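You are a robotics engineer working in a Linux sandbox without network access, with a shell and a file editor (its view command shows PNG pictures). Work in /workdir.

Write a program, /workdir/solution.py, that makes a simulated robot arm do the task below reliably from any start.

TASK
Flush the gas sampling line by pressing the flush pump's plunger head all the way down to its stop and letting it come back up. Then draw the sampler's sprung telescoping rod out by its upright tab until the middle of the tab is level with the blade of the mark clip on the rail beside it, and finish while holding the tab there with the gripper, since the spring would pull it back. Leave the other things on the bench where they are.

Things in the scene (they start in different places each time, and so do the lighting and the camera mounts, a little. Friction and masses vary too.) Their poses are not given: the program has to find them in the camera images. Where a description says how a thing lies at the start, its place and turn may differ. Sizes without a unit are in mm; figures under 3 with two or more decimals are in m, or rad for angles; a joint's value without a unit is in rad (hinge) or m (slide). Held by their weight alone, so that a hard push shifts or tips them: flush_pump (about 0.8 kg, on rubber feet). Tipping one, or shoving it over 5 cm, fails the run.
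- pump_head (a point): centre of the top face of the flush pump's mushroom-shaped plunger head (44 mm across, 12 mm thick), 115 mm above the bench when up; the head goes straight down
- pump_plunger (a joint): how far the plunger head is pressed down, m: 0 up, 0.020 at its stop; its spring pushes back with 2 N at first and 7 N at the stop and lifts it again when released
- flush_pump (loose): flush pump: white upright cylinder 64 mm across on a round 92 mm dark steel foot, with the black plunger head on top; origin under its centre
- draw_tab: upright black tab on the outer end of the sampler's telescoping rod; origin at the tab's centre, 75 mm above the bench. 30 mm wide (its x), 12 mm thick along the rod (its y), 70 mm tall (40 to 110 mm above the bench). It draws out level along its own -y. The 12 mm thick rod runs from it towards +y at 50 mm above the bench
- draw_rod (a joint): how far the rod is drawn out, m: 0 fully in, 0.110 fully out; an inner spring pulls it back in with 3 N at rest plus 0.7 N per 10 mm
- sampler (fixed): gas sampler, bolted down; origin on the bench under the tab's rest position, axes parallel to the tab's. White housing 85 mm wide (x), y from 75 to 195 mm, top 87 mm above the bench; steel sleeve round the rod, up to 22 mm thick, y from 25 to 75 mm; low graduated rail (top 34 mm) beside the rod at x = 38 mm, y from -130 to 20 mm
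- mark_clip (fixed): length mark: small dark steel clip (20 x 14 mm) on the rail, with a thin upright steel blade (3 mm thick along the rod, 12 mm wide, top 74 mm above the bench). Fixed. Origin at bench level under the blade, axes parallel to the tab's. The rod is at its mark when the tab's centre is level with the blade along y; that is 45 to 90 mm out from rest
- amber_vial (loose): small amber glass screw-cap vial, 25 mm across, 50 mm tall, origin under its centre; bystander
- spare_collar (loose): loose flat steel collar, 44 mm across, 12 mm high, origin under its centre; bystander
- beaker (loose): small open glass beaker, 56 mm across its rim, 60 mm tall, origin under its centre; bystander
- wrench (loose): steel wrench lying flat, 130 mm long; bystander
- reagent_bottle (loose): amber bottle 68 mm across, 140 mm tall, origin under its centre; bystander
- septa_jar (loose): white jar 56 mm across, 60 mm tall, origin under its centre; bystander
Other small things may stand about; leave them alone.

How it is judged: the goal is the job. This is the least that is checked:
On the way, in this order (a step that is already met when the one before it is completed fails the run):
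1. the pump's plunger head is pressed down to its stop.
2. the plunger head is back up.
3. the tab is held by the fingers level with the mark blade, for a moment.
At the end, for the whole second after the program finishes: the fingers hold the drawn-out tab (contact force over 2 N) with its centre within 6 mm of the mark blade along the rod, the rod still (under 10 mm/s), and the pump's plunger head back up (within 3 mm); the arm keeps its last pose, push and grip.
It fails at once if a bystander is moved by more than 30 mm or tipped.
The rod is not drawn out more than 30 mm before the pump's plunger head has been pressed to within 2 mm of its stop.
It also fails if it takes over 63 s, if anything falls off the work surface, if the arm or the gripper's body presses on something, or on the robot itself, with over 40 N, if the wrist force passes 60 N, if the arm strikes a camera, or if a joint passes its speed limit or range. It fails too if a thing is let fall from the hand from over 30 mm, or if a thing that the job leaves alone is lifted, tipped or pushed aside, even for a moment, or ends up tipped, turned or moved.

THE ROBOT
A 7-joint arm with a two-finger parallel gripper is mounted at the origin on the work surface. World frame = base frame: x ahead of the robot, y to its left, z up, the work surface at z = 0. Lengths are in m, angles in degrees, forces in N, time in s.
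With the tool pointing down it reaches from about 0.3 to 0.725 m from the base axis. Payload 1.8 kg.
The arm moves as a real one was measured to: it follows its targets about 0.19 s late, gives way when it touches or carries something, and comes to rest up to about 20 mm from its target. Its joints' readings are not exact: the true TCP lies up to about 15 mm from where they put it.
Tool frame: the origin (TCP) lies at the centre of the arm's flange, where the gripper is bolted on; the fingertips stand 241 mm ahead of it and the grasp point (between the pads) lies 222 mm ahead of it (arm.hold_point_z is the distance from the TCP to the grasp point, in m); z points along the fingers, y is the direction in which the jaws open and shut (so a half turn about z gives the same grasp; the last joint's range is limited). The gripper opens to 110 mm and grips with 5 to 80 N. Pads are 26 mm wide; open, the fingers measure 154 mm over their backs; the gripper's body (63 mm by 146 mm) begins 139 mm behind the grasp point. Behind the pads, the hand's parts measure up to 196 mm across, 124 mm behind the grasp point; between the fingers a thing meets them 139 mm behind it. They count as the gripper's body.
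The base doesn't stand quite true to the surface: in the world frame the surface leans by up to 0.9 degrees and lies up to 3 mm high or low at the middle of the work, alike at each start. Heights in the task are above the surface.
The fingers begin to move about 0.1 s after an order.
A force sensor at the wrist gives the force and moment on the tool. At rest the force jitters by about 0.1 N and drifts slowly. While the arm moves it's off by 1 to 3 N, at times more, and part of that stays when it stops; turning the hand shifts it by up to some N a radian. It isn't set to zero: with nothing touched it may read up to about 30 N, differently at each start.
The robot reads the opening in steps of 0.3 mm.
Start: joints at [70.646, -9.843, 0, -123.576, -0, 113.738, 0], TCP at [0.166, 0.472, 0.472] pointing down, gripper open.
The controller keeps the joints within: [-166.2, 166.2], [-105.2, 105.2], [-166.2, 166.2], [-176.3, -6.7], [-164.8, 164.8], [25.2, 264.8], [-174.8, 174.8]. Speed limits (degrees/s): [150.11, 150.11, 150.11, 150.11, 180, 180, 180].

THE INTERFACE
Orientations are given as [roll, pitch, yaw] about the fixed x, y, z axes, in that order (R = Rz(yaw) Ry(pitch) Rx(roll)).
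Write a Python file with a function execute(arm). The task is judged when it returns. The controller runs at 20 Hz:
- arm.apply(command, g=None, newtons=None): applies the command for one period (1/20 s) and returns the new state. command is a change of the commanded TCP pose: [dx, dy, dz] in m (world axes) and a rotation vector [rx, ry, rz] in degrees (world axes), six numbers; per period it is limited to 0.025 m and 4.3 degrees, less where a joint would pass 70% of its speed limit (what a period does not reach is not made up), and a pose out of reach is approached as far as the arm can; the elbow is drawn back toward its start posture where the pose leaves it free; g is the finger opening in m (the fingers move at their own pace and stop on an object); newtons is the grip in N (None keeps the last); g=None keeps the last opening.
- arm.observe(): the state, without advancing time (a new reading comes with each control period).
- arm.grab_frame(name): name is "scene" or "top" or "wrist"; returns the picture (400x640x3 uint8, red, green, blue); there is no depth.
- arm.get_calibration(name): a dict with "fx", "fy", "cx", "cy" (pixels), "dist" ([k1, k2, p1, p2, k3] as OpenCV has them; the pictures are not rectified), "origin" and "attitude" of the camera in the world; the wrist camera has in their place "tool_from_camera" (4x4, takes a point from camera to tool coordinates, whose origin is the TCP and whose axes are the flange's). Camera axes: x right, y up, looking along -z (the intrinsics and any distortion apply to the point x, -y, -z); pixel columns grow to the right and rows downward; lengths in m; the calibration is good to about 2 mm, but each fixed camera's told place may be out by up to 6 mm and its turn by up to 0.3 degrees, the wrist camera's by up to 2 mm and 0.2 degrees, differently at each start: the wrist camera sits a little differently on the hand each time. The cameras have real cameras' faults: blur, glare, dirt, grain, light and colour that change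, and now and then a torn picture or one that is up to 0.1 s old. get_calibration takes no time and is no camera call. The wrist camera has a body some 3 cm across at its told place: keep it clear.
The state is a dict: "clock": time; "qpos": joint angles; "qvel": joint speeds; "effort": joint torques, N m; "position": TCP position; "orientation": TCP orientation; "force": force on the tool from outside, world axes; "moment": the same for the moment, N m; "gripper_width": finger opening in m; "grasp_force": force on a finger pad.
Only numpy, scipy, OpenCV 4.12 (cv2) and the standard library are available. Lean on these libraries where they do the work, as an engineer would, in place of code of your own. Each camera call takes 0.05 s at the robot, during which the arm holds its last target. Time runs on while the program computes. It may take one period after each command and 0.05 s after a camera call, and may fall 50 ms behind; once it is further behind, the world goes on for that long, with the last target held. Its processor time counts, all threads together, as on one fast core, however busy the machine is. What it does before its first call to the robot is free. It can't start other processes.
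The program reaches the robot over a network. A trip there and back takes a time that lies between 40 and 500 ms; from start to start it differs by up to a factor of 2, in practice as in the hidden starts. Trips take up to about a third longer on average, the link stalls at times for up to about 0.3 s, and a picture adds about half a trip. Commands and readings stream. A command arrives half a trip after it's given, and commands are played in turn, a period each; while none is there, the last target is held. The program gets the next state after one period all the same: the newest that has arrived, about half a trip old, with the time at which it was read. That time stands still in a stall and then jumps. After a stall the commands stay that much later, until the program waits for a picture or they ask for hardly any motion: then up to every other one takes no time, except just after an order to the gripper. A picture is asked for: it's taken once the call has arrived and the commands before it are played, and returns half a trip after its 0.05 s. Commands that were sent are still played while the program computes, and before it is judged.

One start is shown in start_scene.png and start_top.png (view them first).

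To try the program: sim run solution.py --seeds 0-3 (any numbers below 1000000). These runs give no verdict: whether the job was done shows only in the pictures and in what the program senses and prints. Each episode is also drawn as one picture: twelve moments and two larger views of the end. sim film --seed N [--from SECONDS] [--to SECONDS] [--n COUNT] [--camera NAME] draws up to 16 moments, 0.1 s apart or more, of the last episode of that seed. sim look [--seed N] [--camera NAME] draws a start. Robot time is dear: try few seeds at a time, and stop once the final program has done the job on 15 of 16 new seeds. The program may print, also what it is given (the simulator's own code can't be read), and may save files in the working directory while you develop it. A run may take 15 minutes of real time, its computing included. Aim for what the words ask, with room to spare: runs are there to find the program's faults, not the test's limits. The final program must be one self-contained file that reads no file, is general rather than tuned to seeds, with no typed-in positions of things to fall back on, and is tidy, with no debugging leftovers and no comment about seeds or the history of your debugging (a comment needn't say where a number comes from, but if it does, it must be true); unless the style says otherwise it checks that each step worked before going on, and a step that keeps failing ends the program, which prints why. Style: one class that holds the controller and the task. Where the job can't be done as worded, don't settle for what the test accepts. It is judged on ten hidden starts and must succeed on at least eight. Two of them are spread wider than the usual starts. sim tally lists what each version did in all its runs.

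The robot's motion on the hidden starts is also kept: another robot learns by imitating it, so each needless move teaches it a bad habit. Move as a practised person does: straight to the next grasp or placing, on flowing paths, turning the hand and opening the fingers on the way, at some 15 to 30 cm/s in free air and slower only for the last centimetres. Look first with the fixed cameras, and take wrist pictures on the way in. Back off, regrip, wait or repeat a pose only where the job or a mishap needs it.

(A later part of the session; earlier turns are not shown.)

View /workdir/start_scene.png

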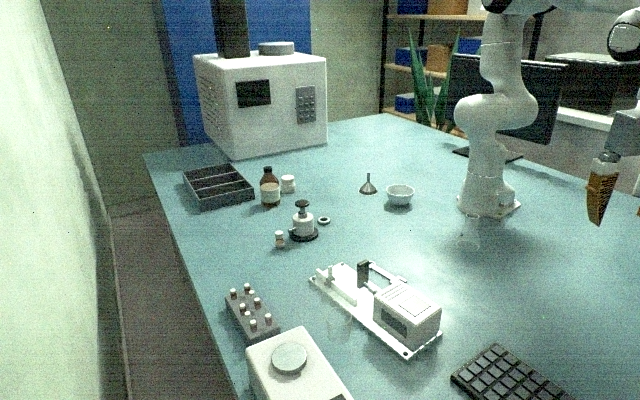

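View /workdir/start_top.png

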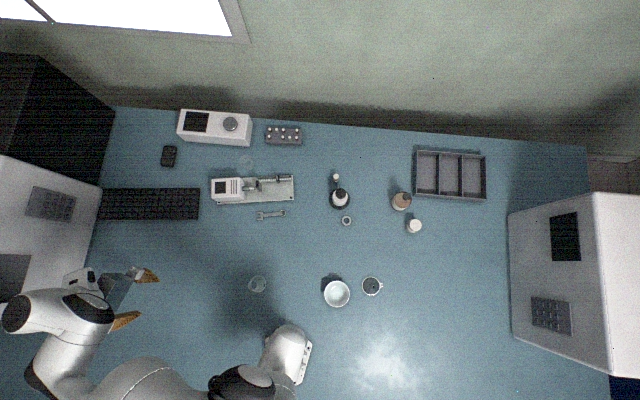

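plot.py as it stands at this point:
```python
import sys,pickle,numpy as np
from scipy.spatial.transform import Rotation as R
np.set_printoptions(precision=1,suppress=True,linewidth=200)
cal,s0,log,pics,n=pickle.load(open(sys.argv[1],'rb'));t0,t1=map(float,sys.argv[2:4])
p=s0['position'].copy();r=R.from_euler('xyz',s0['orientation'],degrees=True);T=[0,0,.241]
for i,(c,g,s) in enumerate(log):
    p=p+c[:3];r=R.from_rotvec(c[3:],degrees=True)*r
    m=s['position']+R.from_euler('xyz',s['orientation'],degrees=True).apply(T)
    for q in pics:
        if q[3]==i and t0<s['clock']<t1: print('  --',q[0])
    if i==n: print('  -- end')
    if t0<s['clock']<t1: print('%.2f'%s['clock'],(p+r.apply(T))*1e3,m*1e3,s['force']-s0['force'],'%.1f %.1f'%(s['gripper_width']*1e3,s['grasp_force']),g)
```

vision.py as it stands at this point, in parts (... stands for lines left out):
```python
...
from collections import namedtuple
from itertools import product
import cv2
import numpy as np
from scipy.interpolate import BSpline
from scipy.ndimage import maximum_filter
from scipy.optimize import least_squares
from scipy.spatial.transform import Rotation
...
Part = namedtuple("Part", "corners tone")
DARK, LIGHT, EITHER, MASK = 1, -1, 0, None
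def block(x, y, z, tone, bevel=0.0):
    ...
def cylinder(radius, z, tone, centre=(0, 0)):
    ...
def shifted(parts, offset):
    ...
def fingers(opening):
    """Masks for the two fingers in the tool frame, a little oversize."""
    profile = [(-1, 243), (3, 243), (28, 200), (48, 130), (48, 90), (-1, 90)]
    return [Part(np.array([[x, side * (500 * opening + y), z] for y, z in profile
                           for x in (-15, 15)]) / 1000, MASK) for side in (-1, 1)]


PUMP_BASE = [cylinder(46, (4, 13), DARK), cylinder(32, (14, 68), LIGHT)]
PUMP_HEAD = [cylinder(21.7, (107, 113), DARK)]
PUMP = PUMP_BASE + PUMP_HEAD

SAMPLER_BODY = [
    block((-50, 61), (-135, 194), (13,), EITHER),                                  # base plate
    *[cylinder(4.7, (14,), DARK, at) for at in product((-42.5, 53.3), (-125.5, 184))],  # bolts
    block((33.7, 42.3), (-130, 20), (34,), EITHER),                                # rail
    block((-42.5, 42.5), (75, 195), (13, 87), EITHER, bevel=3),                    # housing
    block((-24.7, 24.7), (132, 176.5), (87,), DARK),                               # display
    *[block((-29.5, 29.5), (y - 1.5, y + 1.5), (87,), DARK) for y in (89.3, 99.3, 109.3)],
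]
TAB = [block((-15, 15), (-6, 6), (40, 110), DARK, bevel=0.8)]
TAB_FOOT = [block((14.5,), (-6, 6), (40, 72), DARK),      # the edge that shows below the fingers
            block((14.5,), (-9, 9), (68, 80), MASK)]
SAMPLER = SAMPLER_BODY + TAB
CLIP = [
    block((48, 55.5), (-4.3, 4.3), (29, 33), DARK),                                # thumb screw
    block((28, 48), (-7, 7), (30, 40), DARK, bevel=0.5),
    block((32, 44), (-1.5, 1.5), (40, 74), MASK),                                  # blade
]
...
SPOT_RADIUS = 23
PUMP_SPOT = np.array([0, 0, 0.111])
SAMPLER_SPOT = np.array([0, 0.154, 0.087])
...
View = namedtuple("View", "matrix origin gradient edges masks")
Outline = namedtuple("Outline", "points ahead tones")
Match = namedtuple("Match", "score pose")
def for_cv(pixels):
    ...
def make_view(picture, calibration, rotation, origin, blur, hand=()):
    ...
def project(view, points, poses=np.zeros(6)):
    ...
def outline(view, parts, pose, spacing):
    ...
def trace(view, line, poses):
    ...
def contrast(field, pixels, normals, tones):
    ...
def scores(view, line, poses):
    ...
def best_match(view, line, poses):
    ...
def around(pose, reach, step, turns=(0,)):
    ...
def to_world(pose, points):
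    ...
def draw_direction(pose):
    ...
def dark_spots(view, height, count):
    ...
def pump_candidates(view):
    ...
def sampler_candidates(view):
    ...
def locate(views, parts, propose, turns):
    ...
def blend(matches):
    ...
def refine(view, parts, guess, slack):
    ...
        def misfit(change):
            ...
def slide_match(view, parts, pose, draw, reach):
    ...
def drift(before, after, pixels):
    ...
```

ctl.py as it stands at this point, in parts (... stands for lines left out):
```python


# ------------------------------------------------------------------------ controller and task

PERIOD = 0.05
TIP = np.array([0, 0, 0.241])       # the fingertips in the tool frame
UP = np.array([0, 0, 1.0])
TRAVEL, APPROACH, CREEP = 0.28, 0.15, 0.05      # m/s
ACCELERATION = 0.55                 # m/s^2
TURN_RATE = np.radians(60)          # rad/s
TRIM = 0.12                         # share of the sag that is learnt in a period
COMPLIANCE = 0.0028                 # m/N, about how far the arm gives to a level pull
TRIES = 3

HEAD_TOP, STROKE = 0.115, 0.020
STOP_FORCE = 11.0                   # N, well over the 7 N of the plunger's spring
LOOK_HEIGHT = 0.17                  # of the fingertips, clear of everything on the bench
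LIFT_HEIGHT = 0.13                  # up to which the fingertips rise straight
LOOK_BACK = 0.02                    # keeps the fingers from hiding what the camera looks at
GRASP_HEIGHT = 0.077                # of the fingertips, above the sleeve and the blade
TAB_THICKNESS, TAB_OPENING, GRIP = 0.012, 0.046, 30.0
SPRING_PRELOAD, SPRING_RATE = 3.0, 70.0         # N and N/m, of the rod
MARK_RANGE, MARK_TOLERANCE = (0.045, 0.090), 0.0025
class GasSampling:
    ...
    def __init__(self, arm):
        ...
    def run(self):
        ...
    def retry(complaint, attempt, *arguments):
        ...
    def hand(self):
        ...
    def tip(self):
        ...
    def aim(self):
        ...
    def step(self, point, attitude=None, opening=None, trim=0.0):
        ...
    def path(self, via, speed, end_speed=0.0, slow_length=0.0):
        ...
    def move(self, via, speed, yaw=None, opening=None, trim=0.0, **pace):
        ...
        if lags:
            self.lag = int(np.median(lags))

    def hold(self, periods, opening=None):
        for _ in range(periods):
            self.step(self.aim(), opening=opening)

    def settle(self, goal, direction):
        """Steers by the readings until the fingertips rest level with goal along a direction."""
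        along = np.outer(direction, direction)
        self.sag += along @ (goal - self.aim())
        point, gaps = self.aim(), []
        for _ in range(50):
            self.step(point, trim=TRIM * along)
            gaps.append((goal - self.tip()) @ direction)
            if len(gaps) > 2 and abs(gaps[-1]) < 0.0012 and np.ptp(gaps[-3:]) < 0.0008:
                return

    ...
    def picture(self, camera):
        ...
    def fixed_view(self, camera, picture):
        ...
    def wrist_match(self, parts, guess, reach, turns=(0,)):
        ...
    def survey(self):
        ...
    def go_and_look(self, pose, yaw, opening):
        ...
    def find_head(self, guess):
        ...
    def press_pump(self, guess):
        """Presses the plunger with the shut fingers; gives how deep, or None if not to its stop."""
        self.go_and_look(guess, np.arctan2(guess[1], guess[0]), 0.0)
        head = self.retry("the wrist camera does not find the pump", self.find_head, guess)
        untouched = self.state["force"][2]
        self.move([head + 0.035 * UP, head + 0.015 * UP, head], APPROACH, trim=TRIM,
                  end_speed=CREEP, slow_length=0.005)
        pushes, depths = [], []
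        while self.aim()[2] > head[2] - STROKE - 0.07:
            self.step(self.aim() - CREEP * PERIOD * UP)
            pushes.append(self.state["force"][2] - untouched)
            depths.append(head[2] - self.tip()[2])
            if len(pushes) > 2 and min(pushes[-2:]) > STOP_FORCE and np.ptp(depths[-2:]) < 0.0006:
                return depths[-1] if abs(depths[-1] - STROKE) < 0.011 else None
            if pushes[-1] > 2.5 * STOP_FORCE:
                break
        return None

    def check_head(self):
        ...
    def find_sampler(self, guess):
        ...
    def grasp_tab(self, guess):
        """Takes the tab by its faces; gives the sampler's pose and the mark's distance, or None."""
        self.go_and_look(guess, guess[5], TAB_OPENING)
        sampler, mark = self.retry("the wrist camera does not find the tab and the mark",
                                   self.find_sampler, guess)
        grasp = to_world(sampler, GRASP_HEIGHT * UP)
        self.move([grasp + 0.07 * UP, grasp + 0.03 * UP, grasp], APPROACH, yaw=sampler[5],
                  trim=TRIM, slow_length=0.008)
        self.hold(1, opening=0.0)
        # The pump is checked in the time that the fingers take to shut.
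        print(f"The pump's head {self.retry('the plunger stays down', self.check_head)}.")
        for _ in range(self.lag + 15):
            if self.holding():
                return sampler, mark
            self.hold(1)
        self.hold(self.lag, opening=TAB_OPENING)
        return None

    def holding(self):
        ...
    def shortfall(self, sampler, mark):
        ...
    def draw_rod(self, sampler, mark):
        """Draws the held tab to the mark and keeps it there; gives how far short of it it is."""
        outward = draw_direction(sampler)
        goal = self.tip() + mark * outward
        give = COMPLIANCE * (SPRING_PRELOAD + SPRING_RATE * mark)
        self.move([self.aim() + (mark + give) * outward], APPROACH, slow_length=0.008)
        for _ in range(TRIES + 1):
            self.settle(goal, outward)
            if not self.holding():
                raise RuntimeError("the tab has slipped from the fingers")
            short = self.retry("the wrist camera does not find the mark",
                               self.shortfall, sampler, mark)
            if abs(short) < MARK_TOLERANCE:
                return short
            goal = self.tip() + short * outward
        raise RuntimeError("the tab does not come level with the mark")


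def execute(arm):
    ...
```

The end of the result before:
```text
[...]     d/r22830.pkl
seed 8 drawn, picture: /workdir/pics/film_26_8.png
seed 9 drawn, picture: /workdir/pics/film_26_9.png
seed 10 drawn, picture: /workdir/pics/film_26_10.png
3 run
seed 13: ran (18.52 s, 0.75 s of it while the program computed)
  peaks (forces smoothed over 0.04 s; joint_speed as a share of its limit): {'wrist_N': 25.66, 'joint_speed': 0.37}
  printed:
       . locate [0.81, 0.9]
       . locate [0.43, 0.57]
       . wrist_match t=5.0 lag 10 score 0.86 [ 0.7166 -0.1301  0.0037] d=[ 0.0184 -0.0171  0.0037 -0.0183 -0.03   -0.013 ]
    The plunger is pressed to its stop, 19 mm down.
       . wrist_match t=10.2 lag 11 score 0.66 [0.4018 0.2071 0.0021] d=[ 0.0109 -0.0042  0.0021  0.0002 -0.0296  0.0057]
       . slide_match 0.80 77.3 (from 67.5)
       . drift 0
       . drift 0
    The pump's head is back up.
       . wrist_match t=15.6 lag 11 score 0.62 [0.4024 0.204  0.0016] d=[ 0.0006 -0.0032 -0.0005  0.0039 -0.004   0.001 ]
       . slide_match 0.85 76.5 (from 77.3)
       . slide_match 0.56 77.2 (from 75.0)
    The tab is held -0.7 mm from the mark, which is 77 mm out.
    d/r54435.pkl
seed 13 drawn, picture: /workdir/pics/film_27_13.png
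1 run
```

```bash
cd /workdir; cat > curves.py <<'E'
import sys,pickle,numpy as np,cv2
from scipy.spatial.transform import Rotation as R
T=[];W=[]
for f in sys.argv[1:]:
    cal,s0,log,pics,n=pickle.load(open(f,'rb'))
    m=np.array([s['position']+R.from_euler('xyz',s['orientation'],degrees=True).apply([0,0,.241]) for c,g,s in log]);F=np.array([s['force'] for c,g,s in log])
    w=[p for p in pics if p[0]=='wrist'];i0=w[0][3];i1=[p[3] for p in w if p[3]>i0+20][0]
    z=m[i0:i1,2]*1e3;fz=F[i0:i1,2]-w[0][2]['force'][2];zb=z.min()
    im=np.full((300,400,3),255,np.uint8)
    for k in range(0,41,10): cv2.line(im,(20+k*9,0),(20+k*9,300),(200,200,200))
    for k in (0,2,7,11): cv2.line(im,(0,270-k*9),(400,270-k*9),(200,200,200))
    P=np.c_[20+(z-zb)*9,270-fz*9].astype(np.int32);j=z.argmin()
    cv2.polylines(im,[P[:j+1]],0,(0,0,255));cv2.polylines(im,[P[j:]],0,(255,0,0))
    cv2.putText(im,f+' zb=%.1f'%zb,(100,20),0,.5,0);T.append(np.vstack([im,cv2.resize(w[-1][1][115:265,260:460,::-1],None,fx=2,fy=2)]))
while len(T)%4:T.append(T[0]*0)
cv2.imwrite('m.png',np.vstack([np.hstack(T[i:i+4]) for i in range(0,len(T),4)]))
E
python3 curves.py d/r41779.pkl d/r32909.pkl d/r22830.pkl d/r54435.pkl; python3 plot.py d/r22830.pkl 5 7.6;python3 plot.py d/r32909.pkl 9.5 14
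```

View /workdir/m.png

```text
5.05 [ 511.9 -124.4  133. ] [ 475.4 -104.5  167.9] [-0.7 -0.1  0.3] 0.6 0.0 None
5.09 [ 512.4 -124.6  127.1] [ 477.2 -105.3  167.4] [-0.2  0.1 -0.1] 0.6 0.0 None
5.15 [ 512.9 -124.9  122.4] [ 480.8 -107.2  165.9] [-2.1 -0.   0.6] 0.6 0.0 None
5.20 [ 513.4 -125.2  118.9] [ 484.5 -109.7  163.7] [-1.4  1.3  0.3] 0.6 0.0 None
5.24 [ 513.8 -125.5  116. ] [ 487.9 -112.1  161.1] [-0.6  0.2  1.2] 0.6 0.0 None
5.30 [ 514.4 -125.9  112.9] [ 492.8 -115.9  156.2] [ 0.9 -1.4  1.5] 0.6 0.0 None
5.35 [ 514.4 -125.9  110.4] [ 496.6 -119.1  150.7] [ 1.2 -0.8  0.8] 0.6 0.0 None
5.40 [ 514.4 -125.9  107.9] [ 499.6 -121.7  144.1] [ 2.2 -0.7 -0.4] 0.6 0.0 None
5.44 [ 514.4 -125.9  105.4] [ 501.3 -123.3  138.1] [ 0.9 -1.3 -1.4] 0.6 0.0 None
5.49 [ 514.4 -125.9  102.9] [ 502.6 -124.6  130.8] [ 0.9  0.5 -1.4] 0.6 0.0 None
5.55 [ 514.4 -125.9  100.4] [ 503.5 -125.4  123.2] [-0.2  0.5 -1.4] 0.6 0.0 None
5.60 [ 514.4 -125.9   97.9] [ 504.1 -125.7  117.7] [-0.8  1.   1.6] 0.6 1.1 None
5.65 [ 514.4 -125.9   95.4] [ 504.2 -125.7  113.6] [-0.8  0.6  2.3] 0.6 1.6 None
5.69 [ 514.4 -125.9   92.9] [ 504.3 -125.7  111.3] [-1.5  0.2  3.1] 0.6 1.9 None
5.75 [ 514.4 -125.9   90.4] [ 504.3 -125.7  109.4] [-1.8  0.3  3.4] 0.6 2.1 None
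5.79 [ 514.4 -125.9   87.9] [ 504.3 -125.7  108.6] [-2.4  0.1  3.9] 0.6 2.2 None
5.85 [ 514.4 -125.9   85.4] [ 504.4 -125.8  108. ] [-2.2  0.2  4.3] 0.6 2.2 None
5.89 [ 514.4 -125.9   82.9] [ 504.4 -125.8  107.6] [-2.5  0.8  4.5] 0.6 2.3 None
5.94 [ 514.4 -125.9   80.4] [ 504.6 -125.8  107. ] [-2.6  0.9  5.4] 0.6 2.4 None
5.99 [ 514.4 -125.9   77.9] [ 504.6 -125.8  106. ] [-3.4  1.3  5.7] 0.6 2.5 None
6.05 [ 514.4 -125.9   75.4] [ 504.6 -125.8  104.3] [-3.1  1.1  6. ] 0.6 2.7 None
6.08 [ 514.4 -125.9   72.9] [ 504.6 -125.8  103.2] [-3.4  0.8  6.2] 0.6 2.9 None
6.15 [ 514.4 -125.9   70.4] [ 504.6 -125.8  100.5] [-3.4 -0.4  6.1] 0.6 3.2 None
6.20 [ 514.4 -125.9   67.9] [ 504.7 -125.8   98.4] [-4.6 -0.1  9.4] 0.6 5.3 None
6.24 [ 514.4 -125.9   65.4] [ 504.8 -125.8   97.7] [-6.6  0.9 19.7] 0.6 10.5 None
6.30 [ 514.4 -125.9   62.9] [ 505.  -125.9   98.2] [-6.5  1.  14.2] 0.6 6.8 None
6.35 [ 514.4 -125.9   64. ] [ 504.9 -125.9   98. ] [-6.4  1.1 15.9] 0.6 8.1 None
6.39 [ 514.4 -125.9   66.4] [ 504.8 -125.8   97.9] [-6.6  1.  17.1] 0.6 8.5 None
6.44 [ 514.4 -125.9   70.1] [ 504.9 -125.9   97.8] [-7.2  1.  18.5] 0.6 9.1 None
6.48 [ 514.4 -125.9   75.2] [ 504.9 -125.9   97.7] [-7.5  1.1 20.4] 0.6 10.1 None
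6.55 [ 514.4 -125.9   81.6] [ 505.  -125.9   97.6] [-8.5  1.2 22.6] 0.6 11.2 None
6.60 [ 514.4 -125.9   89.3] [ 505.  -125.9   97.5] [-8.8  1.2 24.5] 0.6 12.0 None
6.65 [ 514.4 -125.9   98.3] [ 505.  -125.9   97.4] [-8.7  1.3 24.6] 0.6 12.2 None
6.70 [ 514.4 -125.9  108.7] [ 505.1 -125.9   97.5] [-8.5  1.  24. ] 0.6 11.8 None
6.75 [ 514.4 -125.9  120.4] [ 505.1 -125.9   97.7] [-8.4  1.2 21.4] 0.6 10.6 None
6.80 [ 514.4 -125.9  133.4] [ 505.2 -126.    97.9] [-7.8  1.  18.8] 0.6 9.3 None
6.84 [ 514.4 -125.9  147.1] [ 505.3 -126.    98.1] [-7.5  1.  16.3] 0.6 7.9 None
6.89 [ 513.  -117.5  156.1] [ 505.5 -126.    98.5] [-6.4  0.9 12.2] 0.6 5.9 None
6.95 [ 510.7 -104.3  159.3] [ 505.8 -125.9   99.1] [-3.7  0.3  6.3] 0.6 3.1 None
6.99 [508.5 -90.9 161.4] [ 506.4 -125.9   99.8] [-4.5  0.6  4.8] 0.6 3.0 None
7.04 [506.2 -77.4 163. ] [ 507.4 -125.9  102. ] [-2.6  0.7  3.9] 0.6 2.7 None
7.09 [503.9 -63.9 164.2] [ 508.7 -125.8  106.3] [-3.4  0.4  1.7] 0.6 2.0 None
7.14 [501.6 -50.4 165.2] [ 510.5 -125.6  113.2] [-0.3 -1.6 -1. ] 0.6 1.1 None
7.19 [499.3 -36.8 166. ] [ 512.8 -124.9  122.1] [ 0.  -2.4 -1.9] 0.6 0.0 None
7.25 [497.  -23.3 166.7] [ 515.8 -121.5  133.4] [ 1.5 -4.4 -0.4] 0.6 0.0 0.046
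7.29 [494.7  -9.7 167.2] [ 517.4 -116.5  140.8] [ 0.8 -3.8 -0.1] 0.6 0.0 0.046
7.34 [492.4   3.8 167.7] [ 518.2 -107.6  148.4] [-0.2 -2.   1.3] 0.6 0.0 0.046
7.40 [490.1  17.4 168.1] [518.2 -94.  155.4] [-0.2  0.3  1.7] 0.6 0.0 0.046
7.44 [487.8  30.9 168.5] [517.7 -82.8 159.1] [ 0.4 -0.1 -0. ] 0.6 0.0 0.046
7.50 [485.5  44.5 168.8] [516.5 -65.6 162.5] [0.4 1.1 2.5] 0.6 0.0 0.046
7.54 [483.2  58.1 169. ] [515.1 -52.8 163.9] [-0.4 -0.7  1.9] 3.4 0.0 0.046
7.59 [480.9  71.6 169.2] [512.9 -37.3 164.6] [0.5 1.4 1.7] 17.5 0.0 0.046
  -- end
9.52 [542.7 141.5 110.4] [520.6 147.6 164.1] [-1.4 -0.6  0.3] 46.0 0.0 None
9.56 [543.3 141.5 102.4] [522.9 146.5 161. ] [-0.5 -1.3  0.3] 46.0 0.0 None
9.62 [544.1 141.5  95.4] [526.3 145.2 155. ] [-2.2  0.   1.2] 46.0 0.0 None
9.67 [544.8 141.6  89.9] [529.  144.3 148.5] [-0.2 -1.   0.3] 46.0 0.0 None
9.71 [545.4 141.7  85.9] [531.1 143.7 142.4] [ 0.4 -1.1  0.5] 46.0 0.0 None
9.77 [545.9 141.8  82.6] [533.8 143.3 133.1] [-0.1 -0.5  0.7] 46.0 0.0 None
9.81 [546.2 142.   79.6] [535.4 143.2 126. ] [ 0.  -1.6  0.3] 46.0 0.0 None
9.87 [546.3 142.1  76.9] [537.1 143.1 115.8] [ 0.1 -1.7  2.1] 46.0 0.0 None
9.91 [546.2 142.2  75.7] [537.9 143.1 108.6] [ 0.9 -1.1  0.9] 46.0 0.0 None
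9.96 [546.2 142.2  75.7] [538.6 143.  100.5] [ 0.6 -0.8 -0.9] 46.0 0.0 0.0
  -- scene
10.34 [546.2 142.2  75.7] [541.8 141.3  73.6] [-3.3  3.4  1.3] 10.7 29.9 None
10.39 [546.4 141.3  75.8] [542.  140.7  73.6] [-2.7  1.   2.4] 10.7 30.0 None
10.44 [546.9 139.1  75.8] [541.8 141.5  73.6] [-2.1  1.3  1.8] 10.7 30.0 None
10.49 [547.6 135.6  75.9] [541.7 141.8  73.6] [-1.3 -0.8  1.8] 10.7 30.0 None
10.54 [548.5 130.8  75.9] [541.7 141.8  73.6] [-1.4 -0.3  1.8] 10.7 30.0 None
10.59 [549.8 124.8  76.1] [541.7 141.8  73.6] [-1.5 -0.4  1.7] 10.7 30.0 None
10.64 [551.2 117.7  76.2] [541.7 141.8  73.6] [-1.4 -0.2  1.6] 10.7 30.0 None
10.68 [552.7 110.5  76.3] [541.7 141.7  73.6] [-1.6  0.4  1.7] 10.7 30.0 None
10.74 [554.1 103.2  76.5] [541.7 141.6  73.6] [-2.   2.1  1.7] 10.7 30.0 None
10.79 [555.6  96.   76.6] [541.8 141.4  73.6] [-2.7  2.9  1.8] 10.7 30.0 None
10.83 [557.   88.8  76.7] [541.9 140.8  73.6] [-3.   3.2  2.9] 10.7 30.0 None
10.89 [558.5  81.6  76.9] [542.5 138.6  73.6] [-4.5  2.9  3.8] 10.7 30.0 None
10.94 [559.9  74.7  77. ] [543.2 135.4  73.7] [-5.8  3.   4.4] 10.7 30.0 None
10.98 [561.   69.1  77.1] [543.9 131.6  73.7] [-5.6  4.4  4.7] 10.7 30.0 None
11.04 [561.9  64.8  77.2] [545.1 125.2  73.7] [-6.8  5.2  3.2] 10.7 30.0 None
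11.09 [562.5  61.7  77.2] [546.3 118.8  73.8] [-7.4  6.2  5.6] 10.7 30.0 None
11.14 [563.   59.3  77.3] [547.6 112.1  73.8] [-7.3  4.5  4.4] 10.7 30.0 None
11.19 [563.5  56.9  77.3] [548.9 105.2  73.9] [-6.2  4.9  4.5] 10.7 30.0 None
11.23 [563.9  54.8  77.4] [549.9  99.5  73.9] [-6.3  4.9  3.3] 10.7 30.0 None
11.29 [564.1  53.9  77.4] [551.3  92.   73.9] [-6.1  5.6  3.8] 10.7 30.0 None
11.34 [564.   54.4  77.4] [552.2  86.3  73.9] [-4.6  5.4  2.7] 10.7 30.0 None
11.38 [563.9  54.9  77.4] [552.8  82.4  74. ] [-2.3  5.   1.6] 10.7 30.0 None
11.44 [563.9  55.2  77.4] [553.5  78.2  74. ] [-1.2  6.5  0.4] 10.7 30.0 None
11.48 [563.8  55.6  77.4] [553.9  76.   74.1] [-1.2  6.   0.3] 10.7 30.0 None
11.54 [563.7  55.9  77.3] [554.3  74.   74.1] [-1.   6.6 -0.9] 10.7 30.0 None
11.58 [563.7  56.1  77.3] [554.5  73.2  74.1] [-1.2  6.6 -0.9] 10.7 30.0 None
11.64 [563.7  56.2  77.3] [554.6  72.7  74.1] [-1.3  7.  -1.4] 10.7 30.0 None
11.68 [563.7  56.2  77.3] [554.6  72.7  74.1] [-1.3  7.1 -1.3] 10.7 30.0 None
11.73 [563.7  56.2  77.3] [554.6  72.7  74.1] [-1.1  7.2 -1.3] 10.7 30.0 None
11.78 [563.7  56.2  77.3] [554.6  72.7  74.1] [-1.2  7.2 -1.3] 10.7 30.0 None
11.84 [563.6  56.3  77.3] [554.6  72.7  74.1] [-1.2  7.2 -1.3] 10.7 30.0 None
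11.89 [563.6  56.3  77.3] [554.6  72.7  74.1] [-1.2  7.2 -1.3] 10.7 30.0 None
11.94 [563.6  56.5  77.3] [554.6  72.7  74.1] [-1.1  7.2 -1.3] 10.7 30.0 None
11.98 [563.6  56.6  77.3] [554.6  72.7  74.1] [-1.1  7.3 -1.3] 10.7 30.0 None
12.03 [563.6  56.7  77.3] [554.6  72.7  74.1] [-1.2  7.2 -1.3] 10.7 30.0 None
12.08 [563.5  56.8  77.3] [554.6  72.7  74.1] [-1.2  7.2 -1.4] 10.7 30.0 None
12.14 [563.5  56.9  77.3] [554.6  72.7  74.1] [-1.1  7.2 -1.3] 10.7 30.0 None
12.18 [563.5  57.   77.3] [554.6  72.7  74.1] [-1.2  7.3 -1.3] 10.7 30.0 None
12.23 [563.5  57.1  77.3] [554.6  72.7  74.1] [-1.1  7.2 -1.4] 10.7 30.0 None
12.29 [563.5  57.2  77.3] [554.6  72.7  74.1] [-1.2  7.2 -1.4] 10.7 30.0 None
12.34 [563.4  57.3  77.3] [554.6  72.7  74.1] [-1.1  7.3 -1.3] 10.7 30.0 None
12.38 [563.4  57.4  77.3] [554.6  72.7  74.1] [-1.1  7.2 -1.3] 10.7 30.0 None
12.44 [563.4  57.5  77.3] [554.6  72.7  74.1] [-1.1  7.2 -1.3] 10.7 30.0 None
12.49 [563.4  57.5  77.3] [554.6  72.7  74.1] [-1.2  7.2 -1.3] 10.7 30.0 None
12.53 [563.4  57.6  77.3] [554.6  72.7  74.1] [-1.2  7.2 -1.3] 10.7 30.0 None
12.59 [563.3  57.7  77.3] [554.6  72.7  74.1] [-1.2  7.2 -1.2] 10.7 30.0 None
12.63 [563.3  57.8  77.3] [554.6  72.7  74.1] [-1.1  7.2 -1.3] 10.7 30.0 None
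12.69 [563.3  57.9  77.3] [554.6  72.7  74.1] [-1.1  7.2 -1.2] 10.7 30.0 None
12.74 [563.3  58.   77.3] [554.6  72.7  74.1] [-1.1  7.2 -1.2] 10.7 30.0 None
12.79 [563.3  58.1  77.3] [554.6  72.7  74.1] [-1.2  7.2 -1.3] 10.7 30.0 None
12.83 [563.3  58.2  77.3] [554.6  72.7  74.1] [-1.2  7.1 -1.3] 10.7 30.0 None
12.89 [563.2  58.3  77.3] [554.6  72.7  74.1] [-1.1  7.2 -1.2] 10.7 30.0 None
12.94 [563.2  58.4  77.3] [554.6  72.7  74.1] [-1.1  7.1 -1.3] 10.7 30.0 None
12.98 [563.2  58.5  77.3] [554.6  72.7  74.1] [-1.2  7.1 -1.2] 10.7 30.0 None
13.03 [563.2  58.6  77.3] [554.6  72.7  74.1] [-1.1  7.1 -1.3] 10.7 30.0 None
13.08 [563.2  58.7  77.3] [554.6  72.7  74.1] [-1.1  7.  -1.2] 10.7 30.0 None
13.14 [563.1  58.8  77.3] [554.6  72.7  74.1] [-1.1  6.9 -1.3] 10.7 30.0 None
13.19 [563.1  58.9  77.3] [554.6  72.7  74.1] [-1.2  6.8 -1.2] 10.7 30.0 None
13.23 [563.1  59.   77.3] [554.6  72.7  74.1] [-1.1  6.8 -1.2] 10.7 30.0 None
13.29 [563.1  59.1  77.3] [554.6  72.8  74.1] [-1.1  6.8 -1.2] 10.7 30.0 None
13.34 [563.1  59.2  77.3] [554.6  72.8  74.1] [-1.2  6.7 -1.3] 10.7 30.0 None
13.39 [563.   59.2  77.3] [554.5  72.9  74.1] [-1.4  6.7 -1.2] 10.7 30.0 None
13.44 [563.   59.3  77.3] [554.5  72.9  74.1] [-1.5  6.9 -1.2] 10.7 30.0 None
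13.49 [563.   59.4  77.3] [554.5  73.   74.1] [-1.4  6.8 -1.3] 10.7 30.0 None
  -- wrist
  -- end
13.87 [563.   59.4  77.3] [554.5  73.5  74.1] [-1.7  6.7 -1.1] 10.7 30.0 None
13.92 [563.   59.4  77.3] [554.5  73.5  74.1] [-1.6  6.5 -1.1] 10.7 30.0 None
13.97 [563.   59.4  77.3] [554.5  73.5  74.1] [-1.7  6.6 -1.1] 10.7 30.0 None
```

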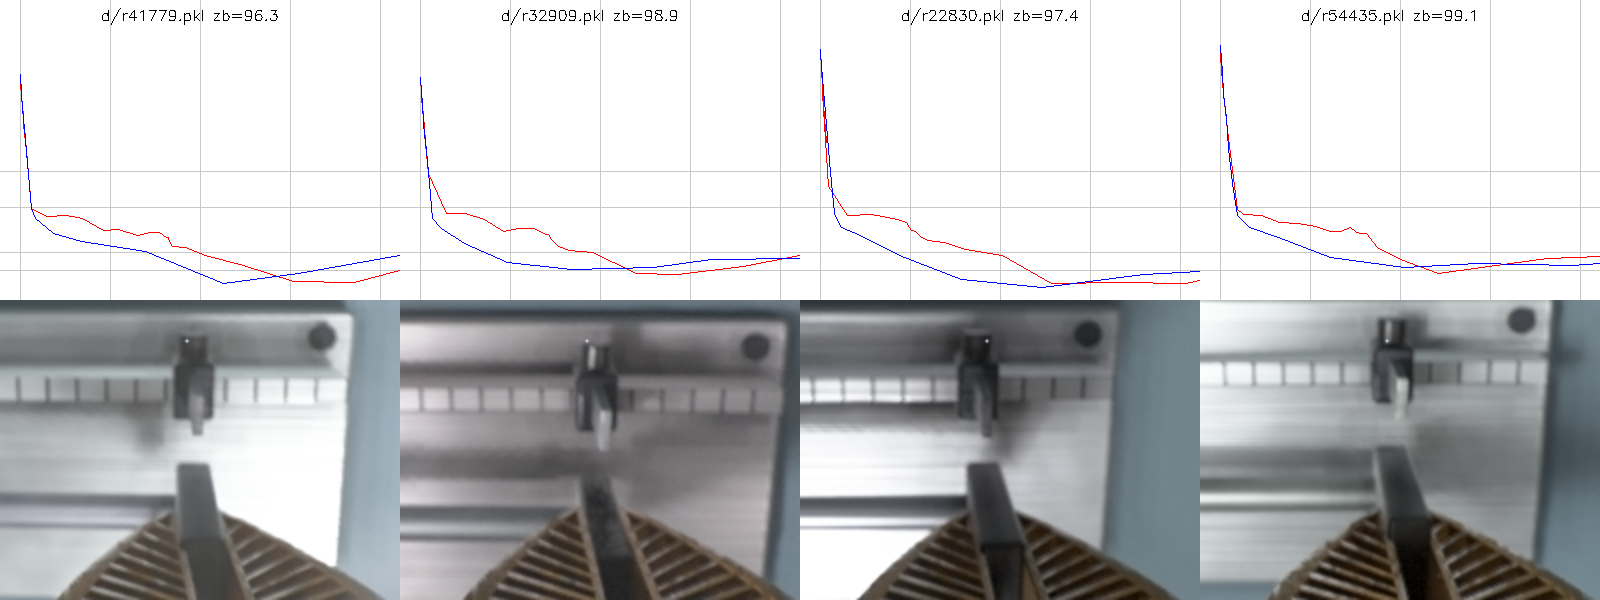

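```bash
cd /workdir; cat > lat.py <<'E'
import sys,pickle,numpy as np
from scipy.spatial.transform import Rotation as R
np.set_printoptions(precision=1,suppress=True,linewidth=200)
for f in sys.argv[1:]:
    cal,s0,log,pics,n=pickle.load(open(f,'rb'))
    m=np.array([s['position']+R.from_euler('xyz',s['orientation'],degrees=True).apply([0,0,.241]) for c,g,s in log]);F=np.array([s['force'] for c,g,s in log]);t=np.array([s['clock'] for c,g,s in log])
    w=[p for p in pics if p[0]=='wrist'];i0=w[0][3];i1=[p[3] for p in w if p[3]>i0+20][0]
    j=i0+F[i0:i1,2].argmax();d=F[j]-w[0][2]['force'];r=m[j,:2]/np.linalg.norm(m[j,:2])
    k=i0+np.argmax(m[i0:i1,2]<m[j,2]+.021)
    print(f,'r=%.2f Fz %.1f rad %.1f tan %.1f'%(np.linalg.norm(m[j,:2]),d[2],d[:2]@r,r[0]*d[1]-r[1]*d[0]),'vcontact %.0f'%((m[k-1,2]-m[k,2])/(t[k]-t[k-1])*1e3),'slide',(m[j]-m[k])[:2]*1e3,'tipz %.1f'%(m[n-1,2]*1e3),'drift after',(m[-1]-m[n])*1e3,'T %.1f'%t[n],'npics',len(pics)-1)
E
python3 lat.py d/r*.pkl
cat > pz.py <<'E'
import vision as V,numpy as np,pickle,glob
from vision import *
for rr in [(46,32,21.7),(45.7,31.8,21.5),(45.5,31.7,21.4)]:
  P=[cylinder(rr[0], (4, 13), DARK), cylinder(rr[1], (14, 68), LIGHT),cylinder(rr[2], (107, 113), DARK)];o=[]
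  for f in sorted(glob.glob('d/r*.pkl')):
    cal,s0,log,pics,n=pickle.load(open(f,'rb'));_,im,st,i=[p for p in pics if p[0]=='wrist'][0]
    m=np.array([s['position']+Rotation.from_euler('xyz',s['orientation'],degrees=True).apply([0,0,.241]) for c,g,s in log[i:i+70]]);b=m[m[:,2].argmin()]
    R=Rotation.from_euler('xyz',st['orientation'],degrees=True).as_matrix();M=cal['wrist']['tool_from_camera']
    a=(im,cal['wrist'],R@M[:3,:3],st['position']+R@M[:3,3]);hand=[Part(p.corners@R.T+st['position'],MASK) for p in fingers(0)]
    vc=make_view(*a,2.0,hand);v=make_view(*a,1.0,hand);g=np.r_[b[:2],0,0,0,0]
    r=refine(v,P,best_match(vc,outline(vc,P,g,10),around(g,.036,.003)).pose,np.array([.01,.01,.006,.015,.015,.03]))
    o.append((to_world(r.pose,[0,0,.115])-b)*1e3)
  print(rr,np.round(o,1).tolist())
E
python3 pz.py
```

```text
d/r22830.pkl r=0.52 Fz 24.5 rad -9.1 tan -0.2 vcontact 109 slide [ 0.9 -0.2] tipz 74.6 drift after [-0.1 -0.6 -0. ] T 13.0 npics 6
d/r32909.pkl r=0.66 Fz 21.4 rad -7.6 tan -1.0 vcontact 84 slide [2.8 1.2] tipz 74.1 drift after [-0.   0.1 -0. ] T 13.9 npics 6
d/r33034.pkl r=0.66 Fz 18.5 rad -6.3 tan -1.1 vcontact 32 slide [1.2 1.5] tipz 80.7 drift after [ 0.1  0.2 -0. ] T 14.6 npics 9
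d/r41779.pkl r=0.62 Fz 21.8 rad -7.6 tan -1.7 vcontact 84 slide [0.4 0.5] tipz 79.6 drift after [-0.2  1.2 -0.1] T 11.4 npics 6
d/r54435.pkl r=0.72 Fz 24.9 rad -8.0 tan -0.6 vcontact 84 slide [ 0.6 -0.1] tipz 82.5 drift after [-0.  -0.2 -0. ] T 15.7 npics 6
(46, 32, 21.7) [[1.5, 1.0, 15.6], [6.8, -1.1, 17.4], [4.7, 2.6, 18.7], [4.9, 3.7, 17.3], [8.6, -2.1, 19.3]]
(45.7, 31.8, 21.5) [[2.0, 1.2, 18.0], [7.2, -1.0, 19.7], [4.8, 3.0, 20.9], [5.2, 4.2, 20.0], [9.0, -1.8, 21.6]]
(45.5, 31.7, 21.4) [[2.4, 1.4, 19.5], [7.5, -0.8, 21.2], [4.9, 3.3, 22.5], [5.3, 4.3, 21.2], [9.2, -1.7, 23.0]]
```

```bash
cd /workdir; python3 - <<'E'
s=open('vision.py').read()
s=s.replace("cylinder(46, (4, 13), DARK), cylinder(32, (14, 68), LIGHT)","cylinder(45.7, (4, 13), DARK), cylinder(31.8, (14, 68), LIGHT)").replace("cylinder(21.7,","cylinder(21.5,")
open('vision.py','w').write(s)
c=open('ctl.py').read()
def rep(a,b):
    global c
    assert a in c,a
    c=c.replace(a,b)
rep("0.28, 0.15, 0.05 ","0.28, 0.15, 0.045")
rep("UP = np.array([0, 0, 1.0])\n","UP = np.array([0, 0, 1.0])\nLEVEL = np.diag([1.0, 1.0, 0.0])\n")
rep("APPROACH, trim=TRIM,\n                  end_speed=CREEP, slow_length=0.005)","APPROACH, trim=TRIM * LEVEL,\n                  end_speed=CREEP, slow_length=0.015)\n        press = -UP - PRESS_LEAN * LEVEL @ head / np.hypot(*head[:2])")
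rep("self.aim() - CREEP * PERIOD * UP","self.aim() + CREEP * PERIOD * press")
rep("trim=TRIM, slow_length=0.008","trim=TRIM * LEVEL, slow_length=0.008")
rep("STOP_FORCE = 11.0 ","PRESS_LEAN = 0.2                    # toward the base, as the loaded arm tends outward\nSTOP_FORCE = 10.0 ")
rep("COMPLIANCE = 0.0028","COMPLIANCE = 0.0026")
rep("outward], APPROACH, slow_length=0.008)","outward], APPROACH, slow_length=0.018)")
rep("def settle(self, goal, direction):","def settle(self, goal, direction, tolerance):")
rep("abs(gaps[-1]) < 0.0012","abs(gaps[-1]) < tolerance")
rep("        for _ in range(TRIES + 1):\n            self.settle(goal, outward)\n","        self.settle(goal, outward, 0.002)\n        for _ in range(TRIES + 1):\n")
rep("            goal = self.tip() + short * outward\n","            self.settle(self.tip() + short * outward, outward, 0.0012)\n")
rep("2.5 * STOP_FORCE","3 * STOP_FORCE")
open('ctl.py','w').write(c)
E
mkdir -p old; mv d/r*.pkl old/; cat vision.py ctl.py devtail.py > dev.py; sim run dev.py --seeds 1-4 | grep -v drift; python3 lat.py d/r*.pkl; python3 curves.py d/r*.pkl
```

View /workdir/m.png

```text
seed 1: ran (16.1 s, 0.69 s of it while the program computed)
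  peaks (forces smoothed over 0.04 s; joint_speed as a share of its limit): {'wrist_N': 18.88, 'joint_speed': 0.25}
  printed:
       . locate [0.9, 0.82]
       . locate [0.51, 0.56]
       . wrist_match t=4.8 lag 8 score 0.79 [ 0.6354 -0.2333  0.0047] d=[ 0.0134 -0.0256  0.0047 -0.0231 -0.0247 -0.0032]
    The plunger is pressed to its stop, 20 mm down.
       . wrist_match t=9.4 lag 7 score 0.66 [0.534  0.1631 0.0029] d=[ 0.0118 -0.0064  0.0029 -0.0005 -0.0288 -0.0081]
       . slide_match 0.62 54.3 (from 67.5)
    The pump's head is back up.
       . wrist_match t=13.4 lag 7 score 0.65 [0.5324 0.1587 0.0017] d=[-0.0017 -0.0044 -0.0012  0.0034  0.0015  0.0032]
       . slide_match 0.69 53.3 (from 54.3)
       . slide_match 0.90 53.5 (from 55.7)
    The tab is held -0.2 mm from the mark, which is 54 mm out.
    d/r26201.pkl
seed 2: ran (15.67 s, 0.7 s of it while the program computed)
  peaks (forces smoothed over 0.04 s; joint_speed as a share of its limit): {'wrist_N': 18.42, 'joint_speed': 0.2}
  printed:
       . locate [0.7, 0.83]
       . locate [0.45, 0.43]
       . wrist_match t=3.5 lag 8 score 0.87 [0.6184 0.2839 0.0009] d=[ 0.0134 -0.0104  0.0009 -0.0016 -0.0353 -0.0064]
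    The plunger is pressed to its stop, 18 mm down.
       . wrist_match t=8.3 lag 8 score 0.67 [ 0.5858 -0.2409  0.0046] d=[ 0.004  -0.0222  0.0046 -0.0217 -0.0236 -0.0111]
       . slide_match 0.72 63.5 (from 67.5)
    The pump's head is back up.
       . wrist_match t=13.0 lag 8 score 0.62 [ 0.5833 -0.237   0.003 ] d=[-0.0025  0.0039 -0.0015 -0.0016 -0.0063  0.0027]
       . slide_match 0.78 64.3 (from 63.5)
       . slide_match 0.75 63.2 (from 62.5)
    The tab is held +1.0 mm from the mark, which is 64 mm out.
    d/r56370.pkl
seed 3: ran (17.89 s, 0.68 s of it while the program computed)
  peaks (forces smoothed over 0.04 s; joint_speed as a share of its limit): {'wrist_N': 19.11, 'joint_speed': 0.27}
  printed:
       . locate [0.86, 0.91]
       . locate [0.47, 0.61]
       . wrist_match t=4.9 lag 8 score 0.87 [ 0.6332 -0.2588  0.0062] d=[ 0.0102 -0.0152  0.0062 -0.0227 -0.0189 -0.0064]
    The plunger is pressed to its stop, 21 mm down.
       . wrist_match t=9.7 lag 8 score 0.67 [0.6133 0.1903 0.0044] d=[ 0.0133 -0.0016  0.0044 -0.0048 -0.0322 -0.0065]
       . slide_match 0.73 88.0 (from 67.5)
    The pump's head is back up.
       . wrist_match t=14.1 lag 8 score 0.63 [0.6114 0.1841 0.0032] d=[-0.0019 -0.0062 -0.0013 -0.0115  0.0013  0.0001]
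       . slide_match 0.77 87.8 (from 88.0)
       . slide_match 0.92 85.1 (from 86.1)
       . wrist_match t=15.2 lag 8 score 0.63 [0.6114 0.1841 0.0032] d=[-0.0019 -0.0062 -0.0013 -0.0085  0.0018 -0.0003]
       . slide_match 0.76 87.8 (from 88.0)
       . slide_match 0.92 86.9 (from 87.9)
    The tab is held +0.9 mm from the mark, which is 88 mm out.
    d/r24301.pkl
seed 4: ran (16.37 s, 0.68 s of it while the program computed)
  peaks (forces smoothed over 0.04 s; joint_speed as a share of its limit): {'wrist_N': 19.44, 'joint_speed': 0.19}
  printed:
       . locate [0.89, 0.84]
       . locate [0.47, 0.45]
       . wrist_match t=4.3 lag 8 score 0.88 [0.6576 0.102  0.0022] d=[ 0.0226 -0.004   0.0022 -0.0108 -0.0312  0.0011]
    The plunger is pressed to its stop, 19 mm down.
       . wrist_match t=8.8 lag 9 score 0.66 [ 0.5874 -0.263   0.0046] d=[ 0.012  -0.015   0.0046 -0.0171 -0.0172 -0.0173]
       . slide_match 0.66 50.5 (from 67.5)
    The pump's head is back up.
       . wrist_match t=13.6 lag 9 score 0.66 [ 0.587  -0.2603  0.0025] d=[-0.0004  0.0027 -0.0021  0.0007 -0.0056  0.0043]
       . slide_match 0.79 49.3 (from 50.5)
       . slide_match 0.93 50.8 (from 51.3)
    The tab is held -1.5 mm from the mark, which is 51 mm out.
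    d/r57050.pkl
seed 1 drawn, picture: /workdir/pics/film_31_1.png
seed 2 drawn, picture: /workdir/pics/film_31_2.png
seed 3 drawn, picture: /workdir/pics/film_31_3.png
seed 4 drawn, picture: /workdir/pics/film_31_4.png
4 run
d/r24301.pkl r=0.67 Fz 19.2 rad -4.8 tan -1.6 vcontact 13 slide [0.7 0.1] tipz 80.0 drift after [-0. -0.  0.] T 15.2 npics 7
d/r26201.pkl r=0.67 Fz 18.3 rad -5.1 tan -1.1 vcontact 21 slide [1.1 0.4] tipz 78.6 drift after [-0.  -0.2  0. ] T 13.4 npics 6
d/r56370.pkl r=0.67 Fz 17.8 rad -5.1 tan -0.7 vcontact 16 slide [0.6 0.8] tipz 80.2 drift after [-0.1 -0.3 -0. ] T 13.0 npics 6
d/r57050.pkl r=0.66 Fz 20.0 rad -4.8 tan -1.3 vcontact 16 slide [1.  0.8] tipz 79.8 drift after [-0.  -0.2 -0. ] T 13.6 npics 6
```

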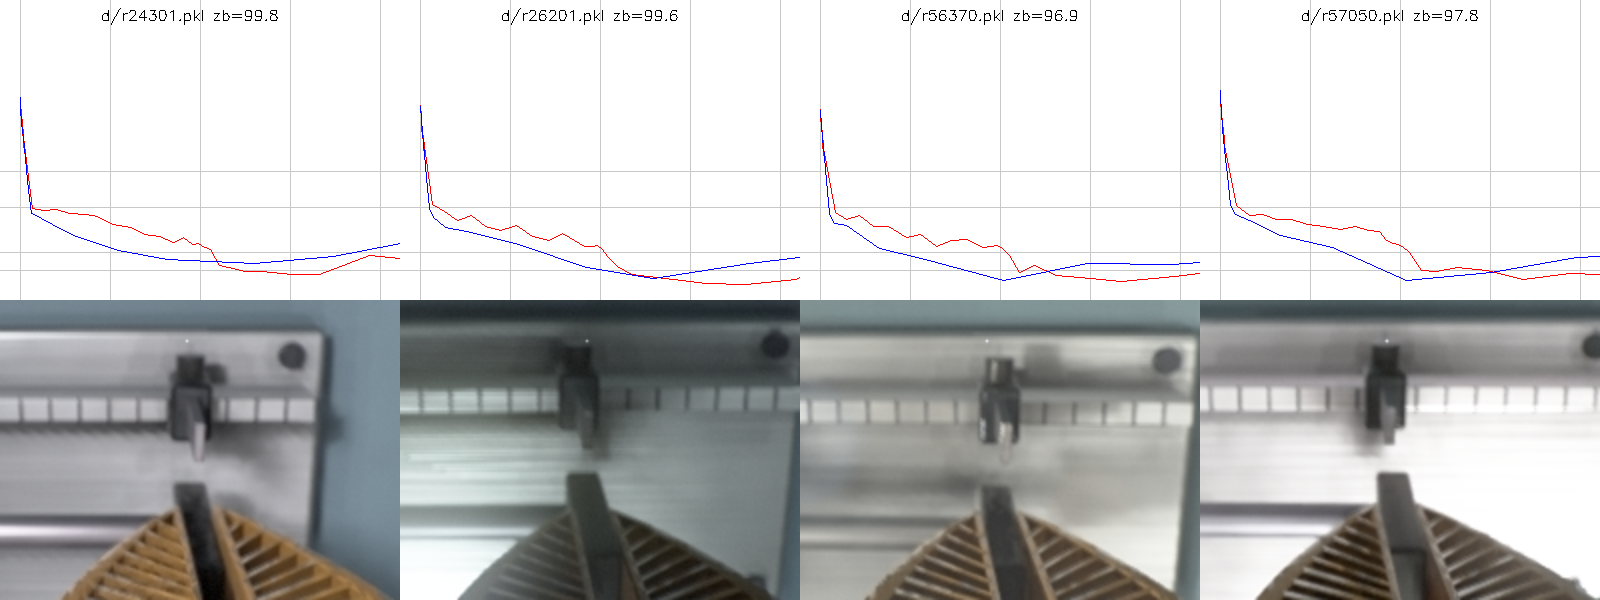

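```bash
cd /workdir; cat > marg.py <<'E'
from vision import *
import pickle,glob
rng=np.random.default_rng(0)
def tried(views,parts,propose,turns):
    poses=[m.pose for v in views for m in sorted(propose(v),key=lambda m:-m.score)[:2]]
    t=[[best_match(v,outline(v,parts,p,5),around(p,.024,.004,turns)) for v in views] for p in poses]
    t.sort(key=lambda ms:-sum(m.score for m in ms))
    o=[q for q in t if np.linalg.norm(q[0].pose[:2]-t[0][0].pose[:2])>.05]
    f=lambda ms:'%.2f+%.2f'%tuple(m.score for m in ms)
    return f(t[0])+' x%d vs '%(len(t)-len(o))+(f(o[0]) if o else '-'),blend(t[0])
for f in sorted(glob.glob('d/f*.pkl')):
    cal,fr=pickle.load(open(f,'rb'));row=[f[2:5]];ref=None
    for deg in (0,1):
        ims={n:fr[n] if not deg else np.clip(cv2.GaussianBlur(fr[n],(0,0),.9)*.6+rng.normal(0,7,fr[n].shape),0,255).astype(np.uint8) for n in fr}
        V=[make_view(ims[n],cal[n],Rotation.from_euler('xyz',cal[n]['attitude'],degrees=True).as_matrix(),cal[n]['origin'],1.0) for n in('top','scene')]
        a,p=tried(V,PUMP,pump_candidates,(0,));b,s=tried(V,SAMPLER,sampler_candidates,(-2,0,2));row+=['P',a,'S',b,'|']
        if deg: row.append('%.0f %.0f'%(1e3*np.linalg.norm(p[:2]-ref[0][:2]),1e3*np.linalg.norm(s[:2]-ref[1][:2])))
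        ref=p,s
    print(*row)
E
python3 marg.py
cat > sp.py <<'E'
import sys,pickle,numpy as np,cv2
from scipy.spatial.transform import Rotation as R
T=[]
for f in sys.argv[1:]:
    cal,s0,log,pics,n=pickle.load(open(f,'rb'))
    m=np.array([s['position']+R.from_euler('xyz',s['orientation'],degrees=True).apply([0,0,.241]) for c,g,s in log]);t=np.array([s['clock'] for c,g,s in log])
    v=np.linalg.norm(m[2:]-m[:-2],axis=1)/np.maximum(t[2:]-t[:-2],.02);im=np.full((220,1400,3),255,np.uint8)
    for k in range(17):cv2.line(im,(k*85,0),(k*85,220),(220,220,220))
    for k in (0,.15,.3):cv2.line(im,(0,int(210-k*600)),(1400,int(210-k*600)),(220,220,220))
    cv2.polylines(im,[np.c_[t[1:-1]*85,210-v*600].astype(np.int32)],0,(0,0,255));cv2.polylines(im,[np.c_[t*85,210-m[:,2]*800].astype(np.int32)],0,(255,0,0));T.append(im)
cv2.imwrite('m.png',np.vstack(T))
E
python3 sp.py d/r*.pkl
```

View /workdir/m.png

```text
f00 P 0.86+0.90 x2 vs 0.27+0.36 S 0.47+0.57 x2 vs 0.13+0.26 | P 0.79+0.87 x2 vs 0.25+0.37 S 0.40+0.50 x2 vs 0.27+0.16 | 0 2
f01 P 0.64+0.86 x2 vs 0.24+0.43 S 0.45+0.43 x2 vs 0.30+0.19 | P 0.63+0.84 x2 vs 0.45+0.18 S 0.35+0.38 x2 vs 0.11+0.21 | 0 3
f02 P 0.90+0.82 x2 vs 0.51+0.45 S 0.51+0.56 x2 vs 0.31+0.20 | P 0.76+0.81 x2 vs 0.13+0.46 S 0.41+0.45 x2 vs 0.21+0.17 | 1 1
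f03 P 0.77+0.83 x2 vs 0.54+0.54 S 0.50+0.46 x2 vs 0.25+0.22 | P 0.66+0.81 x2 vs 0.46+0.54 S 0.41+0.42 x2 vs 0.20+0.20 | 2 3
f04 P 0.82+0.85 x2 vs 0.57+0.54 S 0.49+0.54 x3 vs 0.25+0.19 | P 0.74+0.84 x2 vs 0.47+0.53 S 0.41+0.47 x2 vs 0.23+0.19 | 1 2
f05 P 0.89+0.84 x2 vs 0.58+0.49 S 0.47+0.45 x2 vs 0.22+0.27 | P 0.81+0.78 x2 vs 0.48+0.46 S 0.41+0.40 x2 vs 0.28+0.19 | 2 0
f06 P 0.87+0.84 x2 vs 0.19+0.46 S 0.49+0.45 x2 vs 0.26+0.19 | P 0.86+0.82 x2 vs 0.42+0.46 S 0.41+0.42 x2 vs 0.22+0.17 | 1 2
f07 P 0.82+0.84 x2 vs 0.49+0.16 S 0.49+0.57 x2 vs 0.25+0.13 | P 0.75+0.79 x2 vs 0.45+0.17 S 0.42+0.48 x2 vs 0.23+0.19 | 2 0
f08 P 0.81+0.29 x1 vs 0.56+0.36 S 0.50+0.33 x1 vs 0.27+0.24 | P 0.68+0.29 x1 vs 0.52+0.34 S 0.39+0.30 x1 vs 0.30+0.16 | 0 0
f09 P 0.81+0.73 x2 vs 0.47+0.49 S 0.44+0.54 x2 vs 0.27+0.28 | P 0.87+0.69 x2 vs 0.43+0.48 S 0.36+0.47 x2 vs 0.23+0.20 | 2 0
f10 P 0.83+0.44 x1 vs 0.45+0.48 S 0.48+0.44 x2 vs 0.31+0.26 | P 0.78+0.42 x2 vs 0.41+0.46 S 0.40+0.40 x2 vs 0.30+0.23 | 2 0
f11 P 0.79+0.88 x2 vs 0.48+0.59 S 0.50+0.51 x2 vs 0.23+0.18 | P 0.73+0.84 x2 vs 0.31+0.48 S 0.42+0.44 x2 vs 0.21+0.16 | 1 3
f12 P 0.88+0.76 x2 vs 0.46+0.45 S 0.48+0.44 x2 vs 0.32+0.22 | P 0.82+0.70 x2 vs 0.42+0.42 S 0.43+0.39 x2 vs 0.29+0.21 | 1 3
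f13 P 0.79+0.90 x2 vs 0.52+0.61 S 0.43+0.57 x2 vs 0.24+0.24 | P 0.72+0.88 x2 vs 0.40+0.56 S 0.37+0.48 x2 vs 0.22+0.19 | 1 2
f14 P 0.80+0.75 x2 vs 0.41+0.26 S 0.45+0.57 x3 vs 0.09+0.24 | P 0.72+0.74 x2 vs 0.39+0.28 S 0.38+0.52 x3 vs 0.18+0.24 | 1 1
f15 P 0.78+0.68 x2 vs 0.19+0.52 S 0.47+0.54 x2 vs 0.24+0.22 | P 0.69+0.59 x2 vs 0.36+0.30 S 0.41+0.43 x2 vs 0.29+0.19 | 1 0
f16 P 0.78+0.48 x1 vs 0.45+0.33 S 0.49+0.52 x2 vs 0.13+0.32 | P 0.73+0.41 x1 vs 0.42+0.24 S 0.41+0.42 x2 vs 0.22+0.22 | 1 1
f17 P 0.74+0.82 x2 vs 0.51+0.42 S 0.50+0.47 x2 vs 0.33+0.31 | P 0.72+0.78 x2 vs 0.19+0.40 S 0.39+0.42 x2 vs 0.28+0.30 | 3 2
f18 P 0.82+0.82 x2 vs 0.57+0.55 S 0.50+0.49 x2 vs 0.29+0.18 | P 0.74+0.79 x2 vs 0.22+0.33 S 0.40+0.41 x2 vs 0.17+0.24 | 1 0
f19 P 0.83+0.50 x2 vs 0.56+0.31 S 0.47+0.50 x2 vs 0.17+0.28 | P 0.75+0.49 x2 vs 0.48+0.31 S 0.40+0.42 x2 vs 0.26+0.18 | 0 0
```

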